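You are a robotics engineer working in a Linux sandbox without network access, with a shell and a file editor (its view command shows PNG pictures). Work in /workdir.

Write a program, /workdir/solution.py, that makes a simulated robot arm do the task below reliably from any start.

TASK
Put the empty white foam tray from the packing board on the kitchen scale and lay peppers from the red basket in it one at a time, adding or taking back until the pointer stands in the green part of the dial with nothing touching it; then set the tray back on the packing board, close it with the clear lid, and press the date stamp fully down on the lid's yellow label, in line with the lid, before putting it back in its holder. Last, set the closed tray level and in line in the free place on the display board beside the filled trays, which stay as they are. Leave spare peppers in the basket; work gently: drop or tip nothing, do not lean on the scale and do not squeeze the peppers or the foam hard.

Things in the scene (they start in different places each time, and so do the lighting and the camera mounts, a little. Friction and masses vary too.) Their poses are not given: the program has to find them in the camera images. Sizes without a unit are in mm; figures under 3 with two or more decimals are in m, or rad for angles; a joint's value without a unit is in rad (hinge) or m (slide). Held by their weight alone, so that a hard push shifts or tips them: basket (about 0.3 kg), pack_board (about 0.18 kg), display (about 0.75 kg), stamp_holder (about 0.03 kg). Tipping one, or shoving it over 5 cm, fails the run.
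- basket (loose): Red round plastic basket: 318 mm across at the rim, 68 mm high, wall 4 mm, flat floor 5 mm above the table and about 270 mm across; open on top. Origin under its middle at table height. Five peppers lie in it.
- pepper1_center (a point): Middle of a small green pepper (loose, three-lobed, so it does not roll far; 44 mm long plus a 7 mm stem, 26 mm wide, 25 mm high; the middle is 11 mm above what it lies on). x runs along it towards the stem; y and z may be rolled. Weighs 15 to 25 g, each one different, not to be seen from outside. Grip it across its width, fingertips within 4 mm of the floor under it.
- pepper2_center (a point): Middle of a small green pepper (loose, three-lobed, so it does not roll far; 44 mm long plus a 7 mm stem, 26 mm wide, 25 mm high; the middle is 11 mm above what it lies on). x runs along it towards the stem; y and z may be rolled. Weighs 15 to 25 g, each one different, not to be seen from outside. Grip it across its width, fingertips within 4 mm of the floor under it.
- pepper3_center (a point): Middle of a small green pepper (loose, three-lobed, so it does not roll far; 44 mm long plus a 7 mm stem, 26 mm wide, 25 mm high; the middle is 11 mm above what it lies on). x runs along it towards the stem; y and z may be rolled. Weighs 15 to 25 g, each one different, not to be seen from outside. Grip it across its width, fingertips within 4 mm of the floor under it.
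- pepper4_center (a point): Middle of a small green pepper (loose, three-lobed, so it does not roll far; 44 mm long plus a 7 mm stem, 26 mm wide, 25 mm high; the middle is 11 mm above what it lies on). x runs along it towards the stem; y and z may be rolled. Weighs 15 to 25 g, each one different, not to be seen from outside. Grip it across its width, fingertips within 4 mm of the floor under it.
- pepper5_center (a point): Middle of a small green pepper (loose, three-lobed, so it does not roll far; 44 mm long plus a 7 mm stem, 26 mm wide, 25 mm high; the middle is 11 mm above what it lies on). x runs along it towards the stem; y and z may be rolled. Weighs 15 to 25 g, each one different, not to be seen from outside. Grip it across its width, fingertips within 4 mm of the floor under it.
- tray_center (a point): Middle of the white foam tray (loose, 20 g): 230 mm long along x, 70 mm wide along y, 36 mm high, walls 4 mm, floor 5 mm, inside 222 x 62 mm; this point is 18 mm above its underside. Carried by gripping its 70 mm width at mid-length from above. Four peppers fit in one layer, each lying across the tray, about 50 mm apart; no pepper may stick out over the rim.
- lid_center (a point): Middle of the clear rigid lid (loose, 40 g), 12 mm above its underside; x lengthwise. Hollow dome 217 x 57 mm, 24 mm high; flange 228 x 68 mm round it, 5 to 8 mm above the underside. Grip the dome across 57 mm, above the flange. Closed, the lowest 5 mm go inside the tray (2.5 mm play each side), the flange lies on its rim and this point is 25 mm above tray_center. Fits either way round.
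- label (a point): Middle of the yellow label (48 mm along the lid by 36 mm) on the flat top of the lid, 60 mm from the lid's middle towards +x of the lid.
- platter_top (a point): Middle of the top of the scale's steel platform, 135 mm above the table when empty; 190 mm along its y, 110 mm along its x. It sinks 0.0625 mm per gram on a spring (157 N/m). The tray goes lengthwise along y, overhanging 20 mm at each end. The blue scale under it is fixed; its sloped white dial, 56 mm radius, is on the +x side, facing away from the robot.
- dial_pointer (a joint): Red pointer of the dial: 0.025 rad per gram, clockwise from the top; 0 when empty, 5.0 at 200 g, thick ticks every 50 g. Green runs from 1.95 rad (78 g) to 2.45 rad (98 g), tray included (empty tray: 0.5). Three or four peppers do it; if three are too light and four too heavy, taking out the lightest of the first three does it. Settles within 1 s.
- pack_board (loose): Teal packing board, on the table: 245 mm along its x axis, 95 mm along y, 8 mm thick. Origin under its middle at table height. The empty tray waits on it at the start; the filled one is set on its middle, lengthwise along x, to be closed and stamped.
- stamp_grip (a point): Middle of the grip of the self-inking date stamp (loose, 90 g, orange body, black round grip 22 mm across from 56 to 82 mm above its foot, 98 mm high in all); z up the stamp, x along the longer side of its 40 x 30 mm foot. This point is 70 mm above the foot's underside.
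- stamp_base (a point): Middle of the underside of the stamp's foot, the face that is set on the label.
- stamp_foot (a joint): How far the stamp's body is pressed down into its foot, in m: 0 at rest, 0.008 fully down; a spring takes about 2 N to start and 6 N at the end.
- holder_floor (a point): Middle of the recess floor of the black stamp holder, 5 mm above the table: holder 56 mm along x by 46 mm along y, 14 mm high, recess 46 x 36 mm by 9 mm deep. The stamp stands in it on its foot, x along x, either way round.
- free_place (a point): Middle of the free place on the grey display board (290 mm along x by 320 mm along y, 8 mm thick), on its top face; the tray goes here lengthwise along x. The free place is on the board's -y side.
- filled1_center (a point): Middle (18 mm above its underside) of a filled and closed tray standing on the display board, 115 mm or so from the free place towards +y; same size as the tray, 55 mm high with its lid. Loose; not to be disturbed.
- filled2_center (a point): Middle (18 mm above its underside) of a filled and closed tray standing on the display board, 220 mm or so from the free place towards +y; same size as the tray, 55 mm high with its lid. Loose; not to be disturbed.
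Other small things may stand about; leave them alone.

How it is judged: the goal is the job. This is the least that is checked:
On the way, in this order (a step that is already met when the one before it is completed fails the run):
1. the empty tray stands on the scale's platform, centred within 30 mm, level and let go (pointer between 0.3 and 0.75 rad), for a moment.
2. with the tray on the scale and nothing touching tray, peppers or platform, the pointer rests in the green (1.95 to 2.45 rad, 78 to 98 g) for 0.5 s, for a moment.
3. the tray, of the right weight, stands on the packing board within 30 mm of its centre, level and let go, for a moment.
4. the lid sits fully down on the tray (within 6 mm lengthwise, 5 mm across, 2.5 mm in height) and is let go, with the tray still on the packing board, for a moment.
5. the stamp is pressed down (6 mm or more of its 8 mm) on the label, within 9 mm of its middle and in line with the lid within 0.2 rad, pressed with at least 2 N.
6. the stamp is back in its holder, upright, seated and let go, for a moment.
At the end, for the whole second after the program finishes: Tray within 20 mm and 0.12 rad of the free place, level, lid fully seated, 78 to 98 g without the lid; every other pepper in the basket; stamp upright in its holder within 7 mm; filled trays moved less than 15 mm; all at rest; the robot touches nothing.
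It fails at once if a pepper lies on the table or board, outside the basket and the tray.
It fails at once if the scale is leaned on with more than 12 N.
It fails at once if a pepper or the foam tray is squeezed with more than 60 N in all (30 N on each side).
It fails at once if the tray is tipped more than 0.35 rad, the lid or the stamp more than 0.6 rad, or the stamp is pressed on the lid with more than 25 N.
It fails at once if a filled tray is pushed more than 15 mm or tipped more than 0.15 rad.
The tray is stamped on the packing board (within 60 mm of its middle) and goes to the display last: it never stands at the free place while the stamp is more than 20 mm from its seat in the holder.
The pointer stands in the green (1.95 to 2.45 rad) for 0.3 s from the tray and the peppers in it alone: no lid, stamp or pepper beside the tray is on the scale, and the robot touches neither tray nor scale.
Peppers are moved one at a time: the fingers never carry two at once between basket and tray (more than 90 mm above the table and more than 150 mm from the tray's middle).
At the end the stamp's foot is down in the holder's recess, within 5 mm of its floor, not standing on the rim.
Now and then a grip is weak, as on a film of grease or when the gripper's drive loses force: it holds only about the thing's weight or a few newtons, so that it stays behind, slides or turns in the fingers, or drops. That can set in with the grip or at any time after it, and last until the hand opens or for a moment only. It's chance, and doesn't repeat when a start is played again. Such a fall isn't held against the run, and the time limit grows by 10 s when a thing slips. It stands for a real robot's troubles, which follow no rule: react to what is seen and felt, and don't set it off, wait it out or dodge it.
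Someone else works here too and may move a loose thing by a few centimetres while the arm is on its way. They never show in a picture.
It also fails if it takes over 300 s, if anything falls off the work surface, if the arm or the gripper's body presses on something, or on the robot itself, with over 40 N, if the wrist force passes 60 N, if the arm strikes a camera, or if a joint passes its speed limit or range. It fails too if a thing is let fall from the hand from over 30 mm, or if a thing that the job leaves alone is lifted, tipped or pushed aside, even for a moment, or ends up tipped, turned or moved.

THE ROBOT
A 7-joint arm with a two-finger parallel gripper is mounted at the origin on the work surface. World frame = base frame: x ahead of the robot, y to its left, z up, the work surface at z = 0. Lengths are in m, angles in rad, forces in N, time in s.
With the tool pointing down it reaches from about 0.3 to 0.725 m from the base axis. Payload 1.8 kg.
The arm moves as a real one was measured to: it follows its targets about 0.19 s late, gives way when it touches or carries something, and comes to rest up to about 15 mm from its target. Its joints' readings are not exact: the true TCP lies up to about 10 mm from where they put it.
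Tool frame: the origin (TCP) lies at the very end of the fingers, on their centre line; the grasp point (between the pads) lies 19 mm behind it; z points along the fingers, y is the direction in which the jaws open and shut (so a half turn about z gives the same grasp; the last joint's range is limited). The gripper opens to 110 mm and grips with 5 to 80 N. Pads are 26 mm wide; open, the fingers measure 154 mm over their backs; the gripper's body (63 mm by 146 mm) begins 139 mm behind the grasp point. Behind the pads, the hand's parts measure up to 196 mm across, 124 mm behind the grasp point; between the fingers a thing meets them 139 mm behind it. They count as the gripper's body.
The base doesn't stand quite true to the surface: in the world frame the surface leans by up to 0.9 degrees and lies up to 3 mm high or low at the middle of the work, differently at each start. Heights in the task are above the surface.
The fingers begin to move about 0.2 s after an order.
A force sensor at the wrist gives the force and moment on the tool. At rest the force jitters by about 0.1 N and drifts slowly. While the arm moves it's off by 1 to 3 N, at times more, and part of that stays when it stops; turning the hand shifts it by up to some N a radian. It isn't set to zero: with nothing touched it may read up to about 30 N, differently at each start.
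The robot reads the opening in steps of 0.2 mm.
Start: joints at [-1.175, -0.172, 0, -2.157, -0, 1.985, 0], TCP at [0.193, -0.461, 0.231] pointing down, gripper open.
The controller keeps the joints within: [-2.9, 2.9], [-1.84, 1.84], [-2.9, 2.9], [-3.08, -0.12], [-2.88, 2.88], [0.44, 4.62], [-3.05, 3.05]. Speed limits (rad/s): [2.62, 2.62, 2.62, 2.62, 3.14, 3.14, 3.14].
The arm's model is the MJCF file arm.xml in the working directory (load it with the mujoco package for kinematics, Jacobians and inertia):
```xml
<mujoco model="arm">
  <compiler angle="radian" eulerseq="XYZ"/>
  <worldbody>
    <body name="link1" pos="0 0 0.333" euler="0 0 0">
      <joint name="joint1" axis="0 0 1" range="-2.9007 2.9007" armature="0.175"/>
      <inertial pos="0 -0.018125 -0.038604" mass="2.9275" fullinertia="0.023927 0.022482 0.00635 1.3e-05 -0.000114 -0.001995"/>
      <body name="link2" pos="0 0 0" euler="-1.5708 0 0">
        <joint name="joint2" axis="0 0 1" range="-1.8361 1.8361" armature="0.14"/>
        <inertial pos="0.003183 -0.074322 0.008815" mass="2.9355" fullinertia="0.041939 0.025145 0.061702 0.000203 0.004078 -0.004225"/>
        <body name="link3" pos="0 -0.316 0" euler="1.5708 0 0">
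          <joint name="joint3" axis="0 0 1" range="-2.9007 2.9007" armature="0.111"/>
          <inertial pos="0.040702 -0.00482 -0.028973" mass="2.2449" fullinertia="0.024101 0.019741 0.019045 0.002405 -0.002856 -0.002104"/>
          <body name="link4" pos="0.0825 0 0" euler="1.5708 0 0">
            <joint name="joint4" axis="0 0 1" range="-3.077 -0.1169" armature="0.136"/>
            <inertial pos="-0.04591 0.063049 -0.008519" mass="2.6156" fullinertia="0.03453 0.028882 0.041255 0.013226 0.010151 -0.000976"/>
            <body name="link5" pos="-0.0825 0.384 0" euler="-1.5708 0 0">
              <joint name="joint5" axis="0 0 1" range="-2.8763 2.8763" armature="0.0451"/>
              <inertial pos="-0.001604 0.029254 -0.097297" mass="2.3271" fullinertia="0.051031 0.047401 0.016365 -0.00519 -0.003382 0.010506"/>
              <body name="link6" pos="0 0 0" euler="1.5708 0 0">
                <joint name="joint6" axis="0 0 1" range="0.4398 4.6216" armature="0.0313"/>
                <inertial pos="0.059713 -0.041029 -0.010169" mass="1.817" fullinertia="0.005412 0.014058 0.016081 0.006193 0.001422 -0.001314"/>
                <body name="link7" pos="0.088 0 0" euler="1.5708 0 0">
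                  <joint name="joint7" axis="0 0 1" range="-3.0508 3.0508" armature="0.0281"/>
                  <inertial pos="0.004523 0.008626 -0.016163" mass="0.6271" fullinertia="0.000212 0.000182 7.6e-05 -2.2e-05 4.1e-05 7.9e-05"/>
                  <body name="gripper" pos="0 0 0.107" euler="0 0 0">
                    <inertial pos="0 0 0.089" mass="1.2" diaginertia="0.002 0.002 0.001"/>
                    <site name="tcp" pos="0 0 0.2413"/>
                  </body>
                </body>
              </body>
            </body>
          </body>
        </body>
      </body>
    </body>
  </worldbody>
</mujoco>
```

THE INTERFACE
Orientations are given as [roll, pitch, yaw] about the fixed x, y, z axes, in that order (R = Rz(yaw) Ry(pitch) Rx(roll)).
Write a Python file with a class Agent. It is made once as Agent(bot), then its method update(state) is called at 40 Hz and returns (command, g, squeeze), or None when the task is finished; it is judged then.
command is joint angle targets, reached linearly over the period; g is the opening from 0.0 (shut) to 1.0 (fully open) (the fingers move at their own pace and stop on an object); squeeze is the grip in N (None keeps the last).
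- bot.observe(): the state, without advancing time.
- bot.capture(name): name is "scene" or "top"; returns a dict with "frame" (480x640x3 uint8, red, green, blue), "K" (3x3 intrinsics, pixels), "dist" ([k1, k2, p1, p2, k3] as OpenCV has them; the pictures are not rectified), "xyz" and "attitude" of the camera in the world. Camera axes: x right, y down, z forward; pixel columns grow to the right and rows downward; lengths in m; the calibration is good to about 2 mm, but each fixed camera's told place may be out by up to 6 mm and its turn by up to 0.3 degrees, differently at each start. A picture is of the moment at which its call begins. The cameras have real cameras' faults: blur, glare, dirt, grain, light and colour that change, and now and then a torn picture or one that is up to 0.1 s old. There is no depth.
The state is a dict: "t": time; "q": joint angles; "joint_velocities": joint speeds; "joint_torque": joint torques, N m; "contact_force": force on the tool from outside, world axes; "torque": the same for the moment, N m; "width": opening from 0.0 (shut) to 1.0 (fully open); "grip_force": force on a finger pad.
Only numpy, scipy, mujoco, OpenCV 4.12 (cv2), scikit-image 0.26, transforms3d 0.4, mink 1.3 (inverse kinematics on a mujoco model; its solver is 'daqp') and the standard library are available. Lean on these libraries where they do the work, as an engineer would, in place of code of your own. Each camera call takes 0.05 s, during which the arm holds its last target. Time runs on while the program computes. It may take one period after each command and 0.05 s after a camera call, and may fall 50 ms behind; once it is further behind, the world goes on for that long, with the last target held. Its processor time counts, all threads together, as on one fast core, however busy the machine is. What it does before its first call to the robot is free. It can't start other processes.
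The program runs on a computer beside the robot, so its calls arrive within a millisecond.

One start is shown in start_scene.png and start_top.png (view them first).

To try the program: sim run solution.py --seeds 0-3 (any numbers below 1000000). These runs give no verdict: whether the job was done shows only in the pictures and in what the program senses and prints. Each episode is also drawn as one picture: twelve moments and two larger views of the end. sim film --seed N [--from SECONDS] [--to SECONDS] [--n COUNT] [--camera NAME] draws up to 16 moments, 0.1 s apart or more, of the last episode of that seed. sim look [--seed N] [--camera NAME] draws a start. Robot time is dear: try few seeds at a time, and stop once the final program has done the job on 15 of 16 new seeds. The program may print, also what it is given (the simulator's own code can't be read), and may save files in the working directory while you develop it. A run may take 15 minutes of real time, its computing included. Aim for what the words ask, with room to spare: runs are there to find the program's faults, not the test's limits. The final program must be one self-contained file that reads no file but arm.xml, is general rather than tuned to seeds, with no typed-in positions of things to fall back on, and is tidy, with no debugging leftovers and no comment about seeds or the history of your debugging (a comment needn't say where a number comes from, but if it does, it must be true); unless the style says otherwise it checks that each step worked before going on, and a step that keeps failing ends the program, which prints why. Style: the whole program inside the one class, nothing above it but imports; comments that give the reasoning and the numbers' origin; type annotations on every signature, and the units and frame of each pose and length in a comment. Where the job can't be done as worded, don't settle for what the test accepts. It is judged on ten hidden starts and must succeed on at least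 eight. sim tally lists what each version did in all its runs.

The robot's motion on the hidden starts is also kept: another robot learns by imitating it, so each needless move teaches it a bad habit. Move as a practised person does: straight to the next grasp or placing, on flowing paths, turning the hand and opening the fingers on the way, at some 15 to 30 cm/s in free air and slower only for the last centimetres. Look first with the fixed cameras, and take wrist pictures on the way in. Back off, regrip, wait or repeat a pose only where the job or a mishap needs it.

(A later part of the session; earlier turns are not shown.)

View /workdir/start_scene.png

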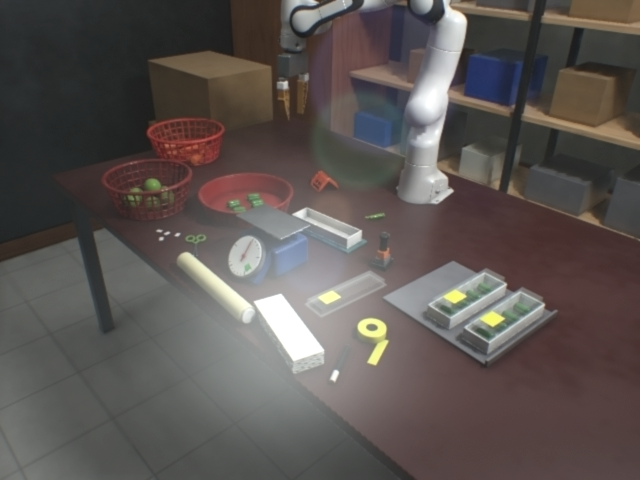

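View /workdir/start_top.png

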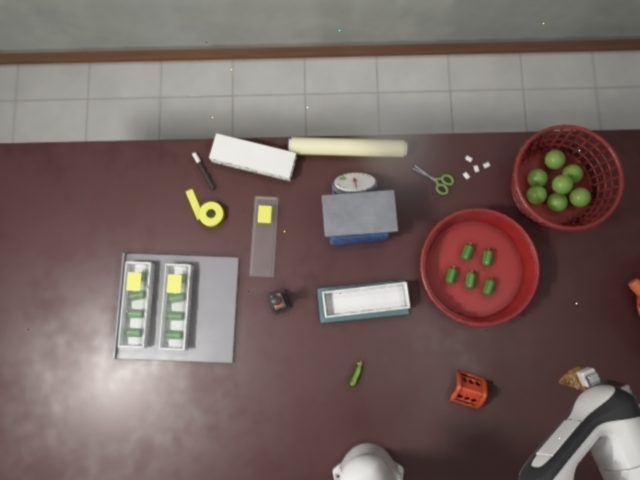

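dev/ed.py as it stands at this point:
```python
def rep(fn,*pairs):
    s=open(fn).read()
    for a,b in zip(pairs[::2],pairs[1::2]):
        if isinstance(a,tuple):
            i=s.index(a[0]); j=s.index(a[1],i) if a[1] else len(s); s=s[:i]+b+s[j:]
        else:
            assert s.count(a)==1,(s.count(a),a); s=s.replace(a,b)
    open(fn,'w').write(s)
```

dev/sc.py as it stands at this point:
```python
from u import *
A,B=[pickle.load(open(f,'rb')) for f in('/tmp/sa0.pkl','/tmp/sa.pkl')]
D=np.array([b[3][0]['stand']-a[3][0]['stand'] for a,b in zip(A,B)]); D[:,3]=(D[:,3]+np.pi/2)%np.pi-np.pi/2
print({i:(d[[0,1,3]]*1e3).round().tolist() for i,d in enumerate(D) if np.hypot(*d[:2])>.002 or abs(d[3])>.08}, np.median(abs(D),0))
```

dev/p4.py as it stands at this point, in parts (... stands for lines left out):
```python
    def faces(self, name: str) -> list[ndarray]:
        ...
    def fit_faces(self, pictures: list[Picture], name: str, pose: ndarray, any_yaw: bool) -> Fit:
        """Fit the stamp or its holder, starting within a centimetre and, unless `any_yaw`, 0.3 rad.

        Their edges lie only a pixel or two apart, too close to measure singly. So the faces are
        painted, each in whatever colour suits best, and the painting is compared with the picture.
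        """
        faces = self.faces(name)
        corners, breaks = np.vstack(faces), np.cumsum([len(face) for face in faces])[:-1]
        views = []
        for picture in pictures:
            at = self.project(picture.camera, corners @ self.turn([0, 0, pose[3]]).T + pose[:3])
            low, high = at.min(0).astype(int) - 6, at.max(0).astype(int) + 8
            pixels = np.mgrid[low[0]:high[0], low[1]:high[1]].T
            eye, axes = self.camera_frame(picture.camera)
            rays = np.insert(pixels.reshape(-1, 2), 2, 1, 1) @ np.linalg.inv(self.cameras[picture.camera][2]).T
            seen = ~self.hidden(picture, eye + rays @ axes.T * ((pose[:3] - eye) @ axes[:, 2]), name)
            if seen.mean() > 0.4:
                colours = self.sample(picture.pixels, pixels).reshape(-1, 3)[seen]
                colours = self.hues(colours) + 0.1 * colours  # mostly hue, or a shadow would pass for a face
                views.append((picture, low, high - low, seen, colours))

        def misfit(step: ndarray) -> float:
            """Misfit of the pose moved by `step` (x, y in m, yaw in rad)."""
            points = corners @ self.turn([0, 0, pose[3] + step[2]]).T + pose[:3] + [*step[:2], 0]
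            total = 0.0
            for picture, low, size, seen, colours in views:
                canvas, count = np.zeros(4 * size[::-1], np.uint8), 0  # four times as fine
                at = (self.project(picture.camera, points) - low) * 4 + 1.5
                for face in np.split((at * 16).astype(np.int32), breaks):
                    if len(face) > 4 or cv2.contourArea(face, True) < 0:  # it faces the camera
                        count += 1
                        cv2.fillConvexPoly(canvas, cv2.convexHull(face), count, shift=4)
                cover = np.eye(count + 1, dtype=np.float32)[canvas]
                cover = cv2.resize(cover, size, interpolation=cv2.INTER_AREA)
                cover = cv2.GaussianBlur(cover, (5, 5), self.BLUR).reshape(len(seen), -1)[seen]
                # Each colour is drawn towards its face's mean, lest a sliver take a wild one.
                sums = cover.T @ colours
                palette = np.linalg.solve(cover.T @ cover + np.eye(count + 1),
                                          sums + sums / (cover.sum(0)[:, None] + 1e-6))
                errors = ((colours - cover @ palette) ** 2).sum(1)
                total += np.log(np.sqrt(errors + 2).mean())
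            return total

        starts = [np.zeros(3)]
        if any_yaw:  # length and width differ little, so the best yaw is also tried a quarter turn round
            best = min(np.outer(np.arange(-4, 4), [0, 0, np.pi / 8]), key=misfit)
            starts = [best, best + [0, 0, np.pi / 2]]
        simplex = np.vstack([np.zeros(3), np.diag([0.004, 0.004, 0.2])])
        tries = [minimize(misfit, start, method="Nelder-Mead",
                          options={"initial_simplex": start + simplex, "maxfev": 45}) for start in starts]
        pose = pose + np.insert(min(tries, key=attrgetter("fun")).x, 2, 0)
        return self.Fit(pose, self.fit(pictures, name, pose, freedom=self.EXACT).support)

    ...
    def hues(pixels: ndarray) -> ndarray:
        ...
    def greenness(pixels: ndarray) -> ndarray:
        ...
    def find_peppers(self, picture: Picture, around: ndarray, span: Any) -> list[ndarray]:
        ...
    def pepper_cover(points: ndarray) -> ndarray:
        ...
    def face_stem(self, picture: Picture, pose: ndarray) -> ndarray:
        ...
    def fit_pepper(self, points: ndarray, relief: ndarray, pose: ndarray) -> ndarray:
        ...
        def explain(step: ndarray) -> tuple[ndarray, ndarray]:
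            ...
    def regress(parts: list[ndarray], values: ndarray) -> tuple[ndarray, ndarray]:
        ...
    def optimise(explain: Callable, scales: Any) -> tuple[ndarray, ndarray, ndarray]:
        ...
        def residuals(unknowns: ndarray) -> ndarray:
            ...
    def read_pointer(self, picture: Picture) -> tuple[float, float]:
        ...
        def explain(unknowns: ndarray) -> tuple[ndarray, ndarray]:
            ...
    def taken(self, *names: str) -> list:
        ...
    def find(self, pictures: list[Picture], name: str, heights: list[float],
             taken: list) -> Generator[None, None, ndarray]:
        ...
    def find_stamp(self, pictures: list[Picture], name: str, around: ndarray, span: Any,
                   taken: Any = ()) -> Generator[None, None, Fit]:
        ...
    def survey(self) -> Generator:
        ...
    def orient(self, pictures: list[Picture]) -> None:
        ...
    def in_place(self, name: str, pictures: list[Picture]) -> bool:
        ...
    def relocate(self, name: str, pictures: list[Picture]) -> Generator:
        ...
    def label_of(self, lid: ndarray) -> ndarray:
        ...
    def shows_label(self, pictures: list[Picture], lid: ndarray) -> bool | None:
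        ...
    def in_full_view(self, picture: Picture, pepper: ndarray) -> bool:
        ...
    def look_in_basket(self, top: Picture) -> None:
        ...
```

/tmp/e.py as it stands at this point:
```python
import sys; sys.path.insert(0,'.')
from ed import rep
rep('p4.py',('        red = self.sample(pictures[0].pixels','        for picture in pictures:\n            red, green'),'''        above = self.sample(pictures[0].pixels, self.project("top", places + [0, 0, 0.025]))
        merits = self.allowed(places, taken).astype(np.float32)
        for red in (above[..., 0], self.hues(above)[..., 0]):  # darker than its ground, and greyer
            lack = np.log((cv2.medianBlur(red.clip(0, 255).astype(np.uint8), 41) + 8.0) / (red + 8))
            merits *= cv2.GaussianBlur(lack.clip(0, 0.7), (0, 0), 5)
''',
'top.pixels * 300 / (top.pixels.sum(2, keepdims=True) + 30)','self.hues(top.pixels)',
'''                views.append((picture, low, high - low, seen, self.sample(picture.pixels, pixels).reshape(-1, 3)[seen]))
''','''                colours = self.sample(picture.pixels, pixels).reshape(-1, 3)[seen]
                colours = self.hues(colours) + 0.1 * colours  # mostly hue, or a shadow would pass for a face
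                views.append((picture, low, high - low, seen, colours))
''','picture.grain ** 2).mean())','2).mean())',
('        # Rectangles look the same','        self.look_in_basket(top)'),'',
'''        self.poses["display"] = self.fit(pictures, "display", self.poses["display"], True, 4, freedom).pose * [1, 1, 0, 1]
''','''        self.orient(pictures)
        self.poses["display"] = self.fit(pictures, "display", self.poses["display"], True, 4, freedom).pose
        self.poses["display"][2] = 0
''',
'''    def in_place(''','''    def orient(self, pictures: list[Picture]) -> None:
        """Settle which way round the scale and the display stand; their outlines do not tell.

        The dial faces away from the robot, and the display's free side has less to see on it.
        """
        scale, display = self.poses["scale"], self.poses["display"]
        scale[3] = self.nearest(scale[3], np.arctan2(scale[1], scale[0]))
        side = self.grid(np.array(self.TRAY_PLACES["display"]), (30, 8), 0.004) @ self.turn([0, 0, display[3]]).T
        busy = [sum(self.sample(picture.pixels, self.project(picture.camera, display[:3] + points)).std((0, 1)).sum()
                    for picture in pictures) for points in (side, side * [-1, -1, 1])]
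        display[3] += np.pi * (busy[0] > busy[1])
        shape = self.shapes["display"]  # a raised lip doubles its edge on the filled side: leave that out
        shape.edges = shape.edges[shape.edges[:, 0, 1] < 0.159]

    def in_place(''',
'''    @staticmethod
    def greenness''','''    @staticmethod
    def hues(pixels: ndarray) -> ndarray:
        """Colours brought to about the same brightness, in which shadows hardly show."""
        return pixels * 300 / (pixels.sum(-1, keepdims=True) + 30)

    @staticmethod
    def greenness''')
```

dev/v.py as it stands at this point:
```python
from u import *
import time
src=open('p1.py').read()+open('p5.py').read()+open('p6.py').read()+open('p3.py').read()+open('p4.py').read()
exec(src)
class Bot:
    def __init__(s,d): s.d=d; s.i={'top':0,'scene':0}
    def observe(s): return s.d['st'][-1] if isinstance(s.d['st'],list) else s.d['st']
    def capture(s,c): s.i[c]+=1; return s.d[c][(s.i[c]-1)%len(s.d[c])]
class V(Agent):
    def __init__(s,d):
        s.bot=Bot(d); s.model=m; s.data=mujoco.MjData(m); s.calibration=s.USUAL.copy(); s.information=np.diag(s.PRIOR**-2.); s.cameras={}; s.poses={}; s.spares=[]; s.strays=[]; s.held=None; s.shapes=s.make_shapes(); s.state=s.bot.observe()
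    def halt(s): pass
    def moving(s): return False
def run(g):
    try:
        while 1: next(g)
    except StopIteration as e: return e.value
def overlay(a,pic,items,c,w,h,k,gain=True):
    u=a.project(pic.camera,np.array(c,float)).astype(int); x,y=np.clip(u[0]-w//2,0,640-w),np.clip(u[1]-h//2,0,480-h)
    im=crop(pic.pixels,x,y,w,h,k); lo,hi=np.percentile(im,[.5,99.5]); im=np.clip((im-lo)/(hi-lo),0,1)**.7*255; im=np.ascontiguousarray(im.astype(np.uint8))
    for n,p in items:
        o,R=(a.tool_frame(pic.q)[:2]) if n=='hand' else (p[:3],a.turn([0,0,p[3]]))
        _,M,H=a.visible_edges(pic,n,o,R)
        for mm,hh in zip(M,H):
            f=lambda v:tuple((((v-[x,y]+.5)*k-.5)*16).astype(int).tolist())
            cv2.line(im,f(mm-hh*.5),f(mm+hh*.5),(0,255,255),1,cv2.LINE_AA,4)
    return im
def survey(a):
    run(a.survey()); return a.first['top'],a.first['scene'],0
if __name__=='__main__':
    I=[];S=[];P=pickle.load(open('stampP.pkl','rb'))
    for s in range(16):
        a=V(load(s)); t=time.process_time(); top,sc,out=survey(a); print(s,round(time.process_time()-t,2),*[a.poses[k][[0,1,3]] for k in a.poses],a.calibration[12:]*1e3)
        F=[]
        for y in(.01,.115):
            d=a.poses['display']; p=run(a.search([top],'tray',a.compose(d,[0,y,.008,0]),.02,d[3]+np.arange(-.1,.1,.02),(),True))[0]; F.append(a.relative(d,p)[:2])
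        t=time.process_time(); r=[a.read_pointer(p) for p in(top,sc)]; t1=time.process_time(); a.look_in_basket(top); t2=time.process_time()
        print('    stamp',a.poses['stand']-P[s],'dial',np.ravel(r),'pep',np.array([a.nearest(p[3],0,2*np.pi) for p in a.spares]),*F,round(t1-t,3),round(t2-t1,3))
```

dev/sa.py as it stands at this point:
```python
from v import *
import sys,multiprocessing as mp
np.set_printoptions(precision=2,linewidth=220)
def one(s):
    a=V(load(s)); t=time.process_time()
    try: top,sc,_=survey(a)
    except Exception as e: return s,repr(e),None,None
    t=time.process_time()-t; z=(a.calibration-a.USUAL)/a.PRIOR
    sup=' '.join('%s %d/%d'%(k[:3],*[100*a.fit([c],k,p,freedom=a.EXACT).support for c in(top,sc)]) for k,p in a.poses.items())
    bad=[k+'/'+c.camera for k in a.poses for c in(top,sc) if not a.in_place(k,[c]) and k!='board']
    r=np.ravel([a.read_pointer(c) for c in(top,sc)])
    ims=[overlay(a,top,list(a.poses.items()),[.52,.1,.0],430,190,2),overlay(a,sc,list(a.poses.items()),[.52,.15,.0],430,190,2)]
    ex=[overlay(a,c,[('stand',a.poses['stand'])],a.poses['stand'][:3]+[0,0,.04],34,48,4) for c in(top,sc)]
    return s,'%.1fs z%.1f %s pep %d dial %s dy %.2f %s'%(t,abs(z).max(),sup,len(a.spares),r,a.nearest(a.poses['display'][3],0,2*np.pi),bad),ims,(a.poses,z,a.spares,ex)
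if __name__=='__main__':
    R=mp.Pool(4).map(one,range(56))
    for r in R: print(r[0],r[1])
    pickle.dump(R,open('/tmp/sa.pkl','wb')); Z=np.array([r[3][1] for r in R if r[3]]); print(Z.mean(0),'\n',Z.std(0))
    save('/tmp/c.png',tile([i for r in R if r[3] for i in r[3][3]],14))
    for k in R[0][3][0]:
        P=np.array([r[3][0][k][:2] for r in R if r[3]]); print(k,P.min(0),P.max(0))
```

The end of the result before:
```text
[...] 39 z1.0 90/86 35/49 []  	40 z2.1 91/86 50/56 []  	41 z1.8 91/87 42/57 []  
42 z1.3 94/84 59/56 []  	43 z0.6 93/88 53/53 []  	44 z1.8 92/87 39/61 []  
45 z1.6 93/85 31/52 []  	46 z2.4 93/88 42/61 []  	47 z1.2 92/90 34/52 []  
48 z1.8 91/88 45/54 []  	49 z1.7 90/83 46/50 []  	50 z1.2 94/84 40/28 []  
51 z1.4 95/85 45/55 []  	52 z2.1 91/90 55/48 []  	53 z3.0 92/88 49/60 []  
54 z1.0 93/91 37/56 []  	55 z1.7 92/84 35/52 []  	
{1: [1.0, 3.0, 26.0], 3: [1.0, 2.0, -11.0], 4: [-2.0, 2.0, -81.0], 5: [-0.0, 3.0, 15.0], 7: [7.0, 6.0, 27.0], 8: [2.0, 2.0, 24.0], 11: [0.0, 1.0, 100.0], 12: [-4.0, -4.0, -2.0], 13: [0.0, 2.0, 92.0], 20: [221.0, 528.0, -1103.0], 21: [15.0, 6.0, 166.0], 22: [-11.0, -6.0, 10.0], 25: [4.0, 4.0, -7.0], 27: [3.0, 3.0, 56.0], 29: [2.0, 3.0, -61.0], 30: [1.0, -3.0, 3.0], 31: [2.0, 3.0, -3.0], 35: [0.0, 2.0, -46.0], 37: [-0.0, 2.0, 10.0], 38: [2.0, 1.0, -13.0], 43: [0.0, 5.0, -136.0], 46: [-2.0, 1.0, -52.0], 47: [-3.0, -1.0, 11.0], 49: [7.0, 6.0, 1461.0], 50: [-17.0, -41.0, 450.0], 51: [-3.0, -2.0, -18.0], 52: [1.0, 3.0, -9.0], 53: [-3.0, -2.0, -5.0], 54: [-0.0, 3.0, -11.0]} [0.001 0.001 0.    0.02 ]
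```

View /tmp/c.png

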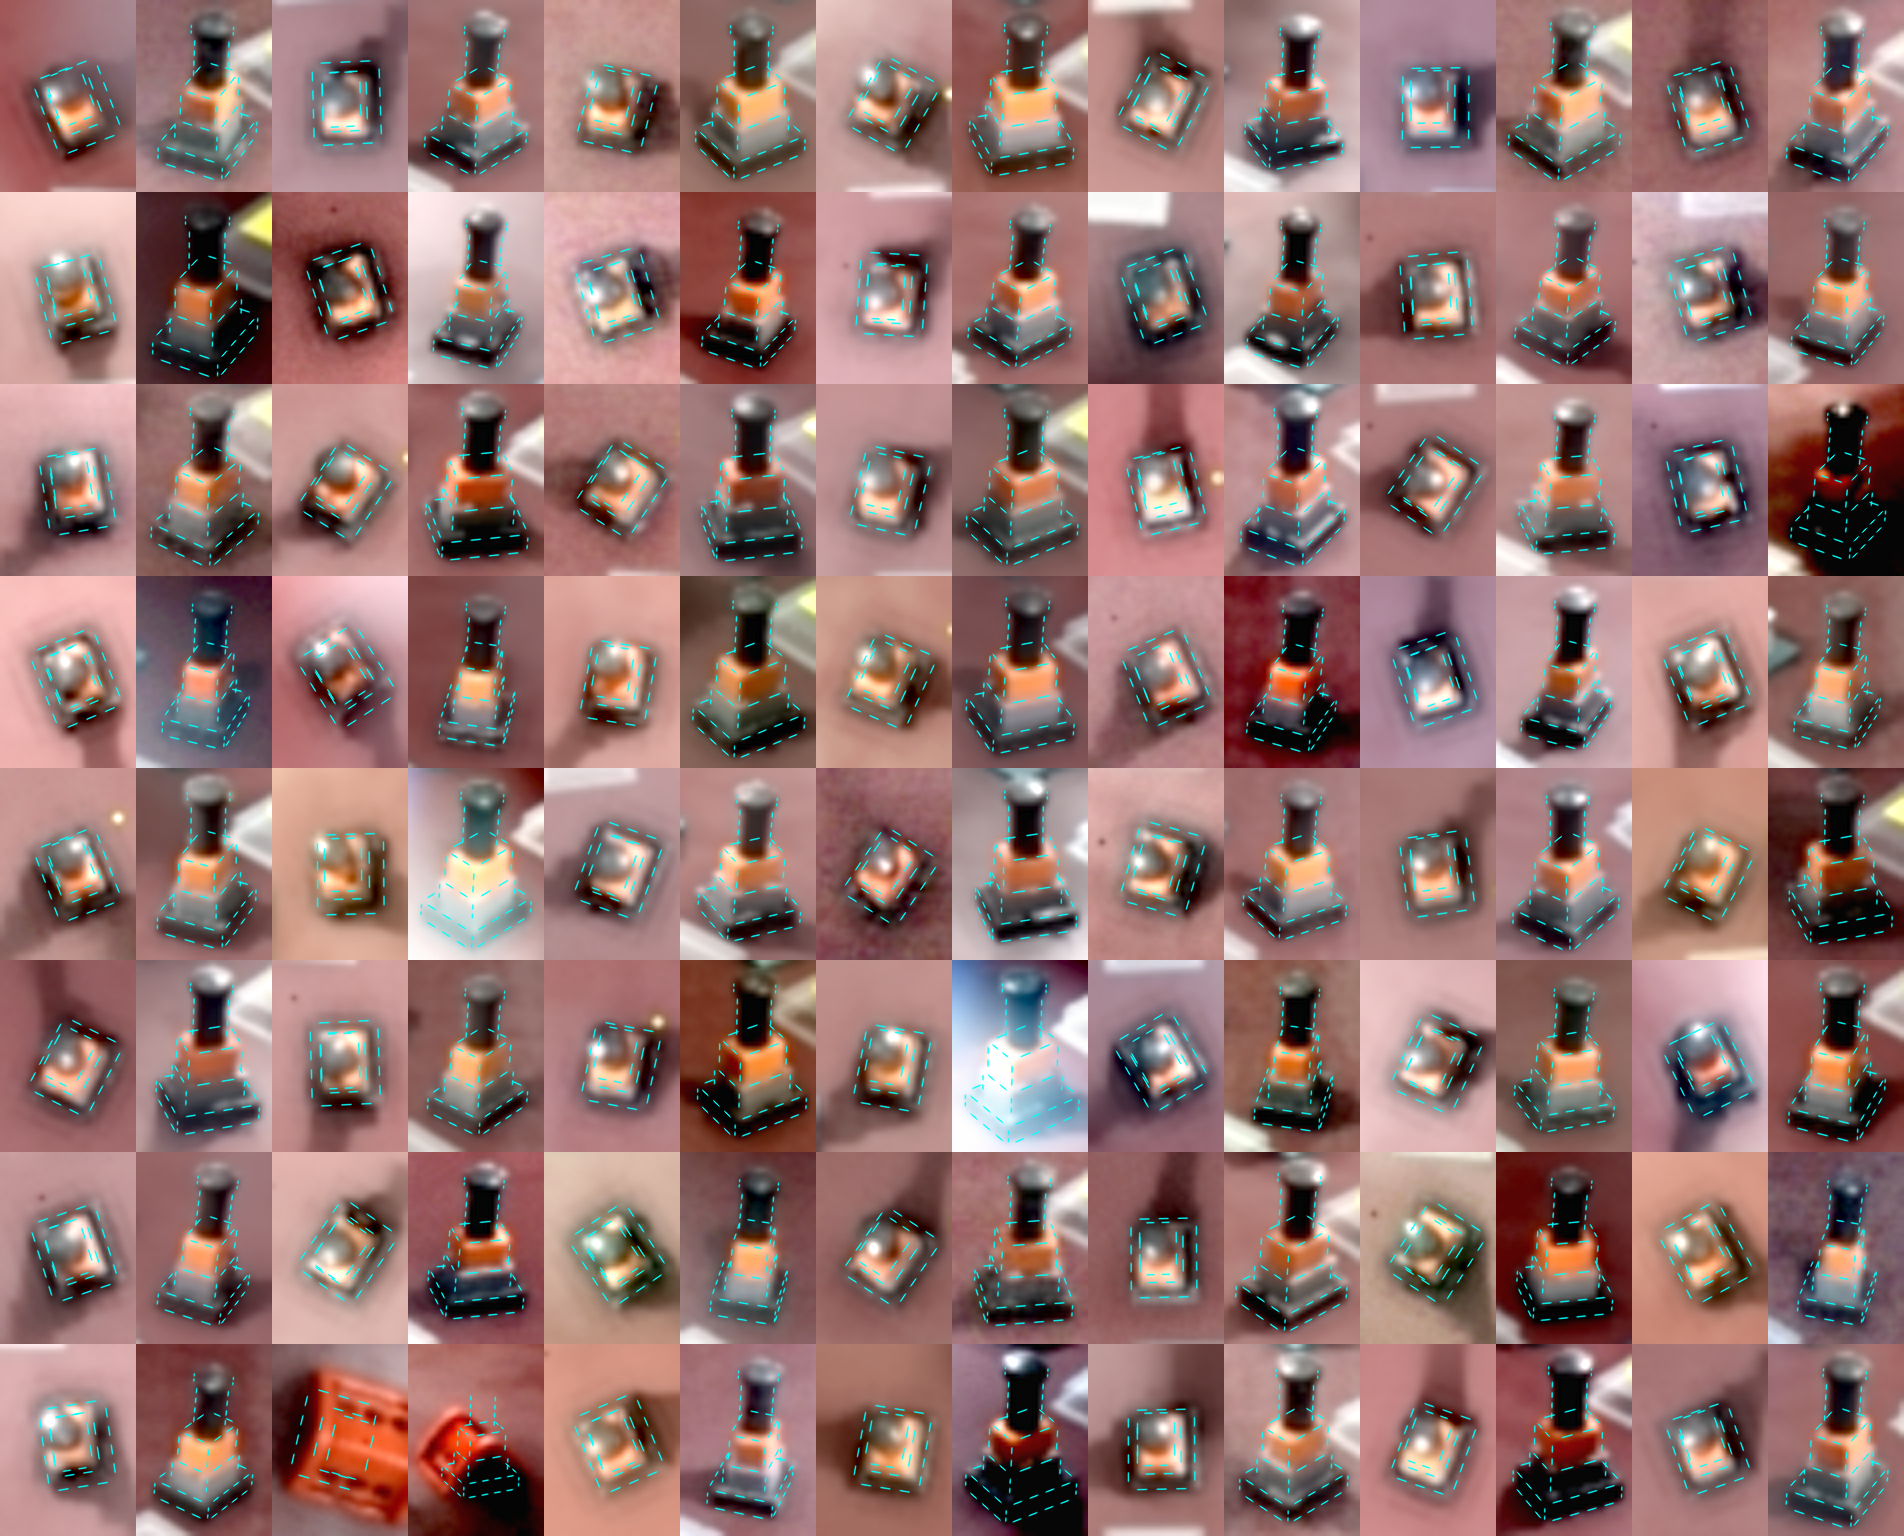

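```bash
cd /workdir/dev && export OMP_NUM_THREADS=1 && cp /tmp/sa.pkl /tmp/sa0.pkl; cat > /tmp/e.py <<'E'
import sys; sys.path.insert(0,'.')
from ed import rep
rep('p4.py',('        starts = [np.zeros(3)]','        return self.Fit(pose, self.fit('),'''        def descend(start: ndarray) -> ndarray:
            """The step (x, y in m, yaw in rad) of least misfit near `start`."""
            simplex = start + np.vstack([np.zeros(3), np.diag([0.003, 0.003, 0.15])])
            return minimize(misfit, start, method="Nelder-Mead", options={"initial_simplex": simplex, "maxfev": 35}).x

        best = min(self.grid(np.zeros(3), (2, 2), 0.005).reshape(-1, 3), key=misfit)
        if any_yaw:  # length and width differ little, so the best yaw is also tried a quarter turn round
            best = min(best + np.outer(np.arange(-4, 4), [0, 0, np.pi / 8]), key=misfit)
            best = min(descend(best), descend(best + [0, 0, np.pi / 2]), key=misfit)
        pose = pose + np.insert(descend(best), 2, 0)
''',
('        merits = self.allowed(places, taken).astype','        for picture in pictures:\n            red, green'),'''        merits = self.allowed(places, taken).astype(np.float32)
        for red in (above[..., 0], 255 * above[..., 0] / (above.sum(2) + 3)):  # darker than its ground, and greyer
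            lack = np.log((cv2.medianBlur(red.astype(np.uint8), 41) + 3.0) / (red + 3))
            merits *= cv2.GaussianBlur(lack.clip(-0.1, 0.5), (0, 0), 6).clip(0)
''')
rep('v.py','''    def halt(s)''','''    def peaks(s,sc,n,g):
        r=Agent.peaks(sc,n,g)
        if g==25: s.mer=np.array([sc[k] for k in r])
        return r
    def halt(s)''')
rep('sa.py',"np.pi),bad)","np.pi),round(float(a.mer[0]/a.mer[1]),1))")
E
python /tmp/e.py; python sa.py | sed 's/dial.*dy/dy/' | awk '{print $1,$2,$3,$17,$22}' | head -56 | paste - - - -; python sc.py
```

View /tmp/c.png

```text
0 2.1s z1.8 36/56 1.3	1 2.0s z1.7 56/71 32.1	2 2.1s z2.0 48/70 1.7	3 2.1s z1.7 50/62 1.8
4 2.2s z1.8 54/60 13.3	5 2.1s z1.4 44/61 5.1	6 2.1s z1.6 31/61 9.1	7 2.0s z1.6 50/55 2.5
8 2.2s z1.4 41/57 14.2	9 2.1s z1.4 44/53 10.4	10 2.2s z1.6 51/71 11.8	11 2.0s z1.0 35/54 26.6
12 2.2s z1.1 49/54 12.5	13 2.0s z1.2 38/59 14.0	14 2.1s z1.4 49/62 6.6	15 1.9s z1.4 48/23 1.4
16 1.9s z1.8 43/65 1.2	17 2.0s z1.4 34/66 8.7	18 2.0s z1.4 25/61 50.1	19 2.2s z1.5 50/61 7.3
20 1.9s z1.5 45/28 1.4	21 2.0s z1.8 35/49 8.6	22 1.9s z1.6 39/59 4.6	23 2.1s z1.2 58/55 1.7
24 2.0s z1.3 39/57 1.4	25 2.0s z2.2 45/42 2.4	26 2.0s z1.8 43/59 40.2	27 2.1s z1.6 53/49 6.2
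28 2.0s z1.2 49/63 3.0	29 2.0s z2.2 30/33 1.6	30 2.0s z2.5 55/54 4.5	31 2.2s z2.6 31/59 1.9
32 2.2s z1.2 45/68 5.4	33 2.1s z1.6 44/61 15.4	34 2.1s z1.6 58/31 1.2	35 2.1s z0.8 41/60 9.0
36 2.1s z1.7 48/59 23.1	37 2.0s z2.6 35/62 8.0	38 2.1s z1.6 50/46 1.4	39 2.1s z1.0 33/49 4.5
40 2.0s z2.1 49/57 2.6	41 2.1s z1.8 43/58 4.6	42 2.2s z1.3 63/56 15.4	43 2.2s z0.6 50/55 9.9
44 2.0s z1.8 41/62 10.4	45 2.1s z1.6 34/50 5.7	46 2.2s z2.4 41/59 21.1	47 2.1s z1.2 37/53 13.0
48 1.9s z1.8 40/59 4.8	49 1.9s z1.7 40/50 10.5	50 1.9s z1.2 46/29 1.4	51 2.1s z1.4 39/56 5.4
52 1.9s z2.1 50/49 3.1	53 2.0s z3.0 52/61 1.2	54 2.0s z1.0 39/58 9.8	55 2.1s z1.7 37/52 25.6
{15: [-177.0, -185.0, -1031.0], 22: [2.0, 1.0, -3.0], 29: [-149.0, -358.0, 1451.0], 34: [-192.0, -146.0, -1172.0], 50: [256.0, 398.0, 283.0]} [0.    0.    0.    0.011]
```

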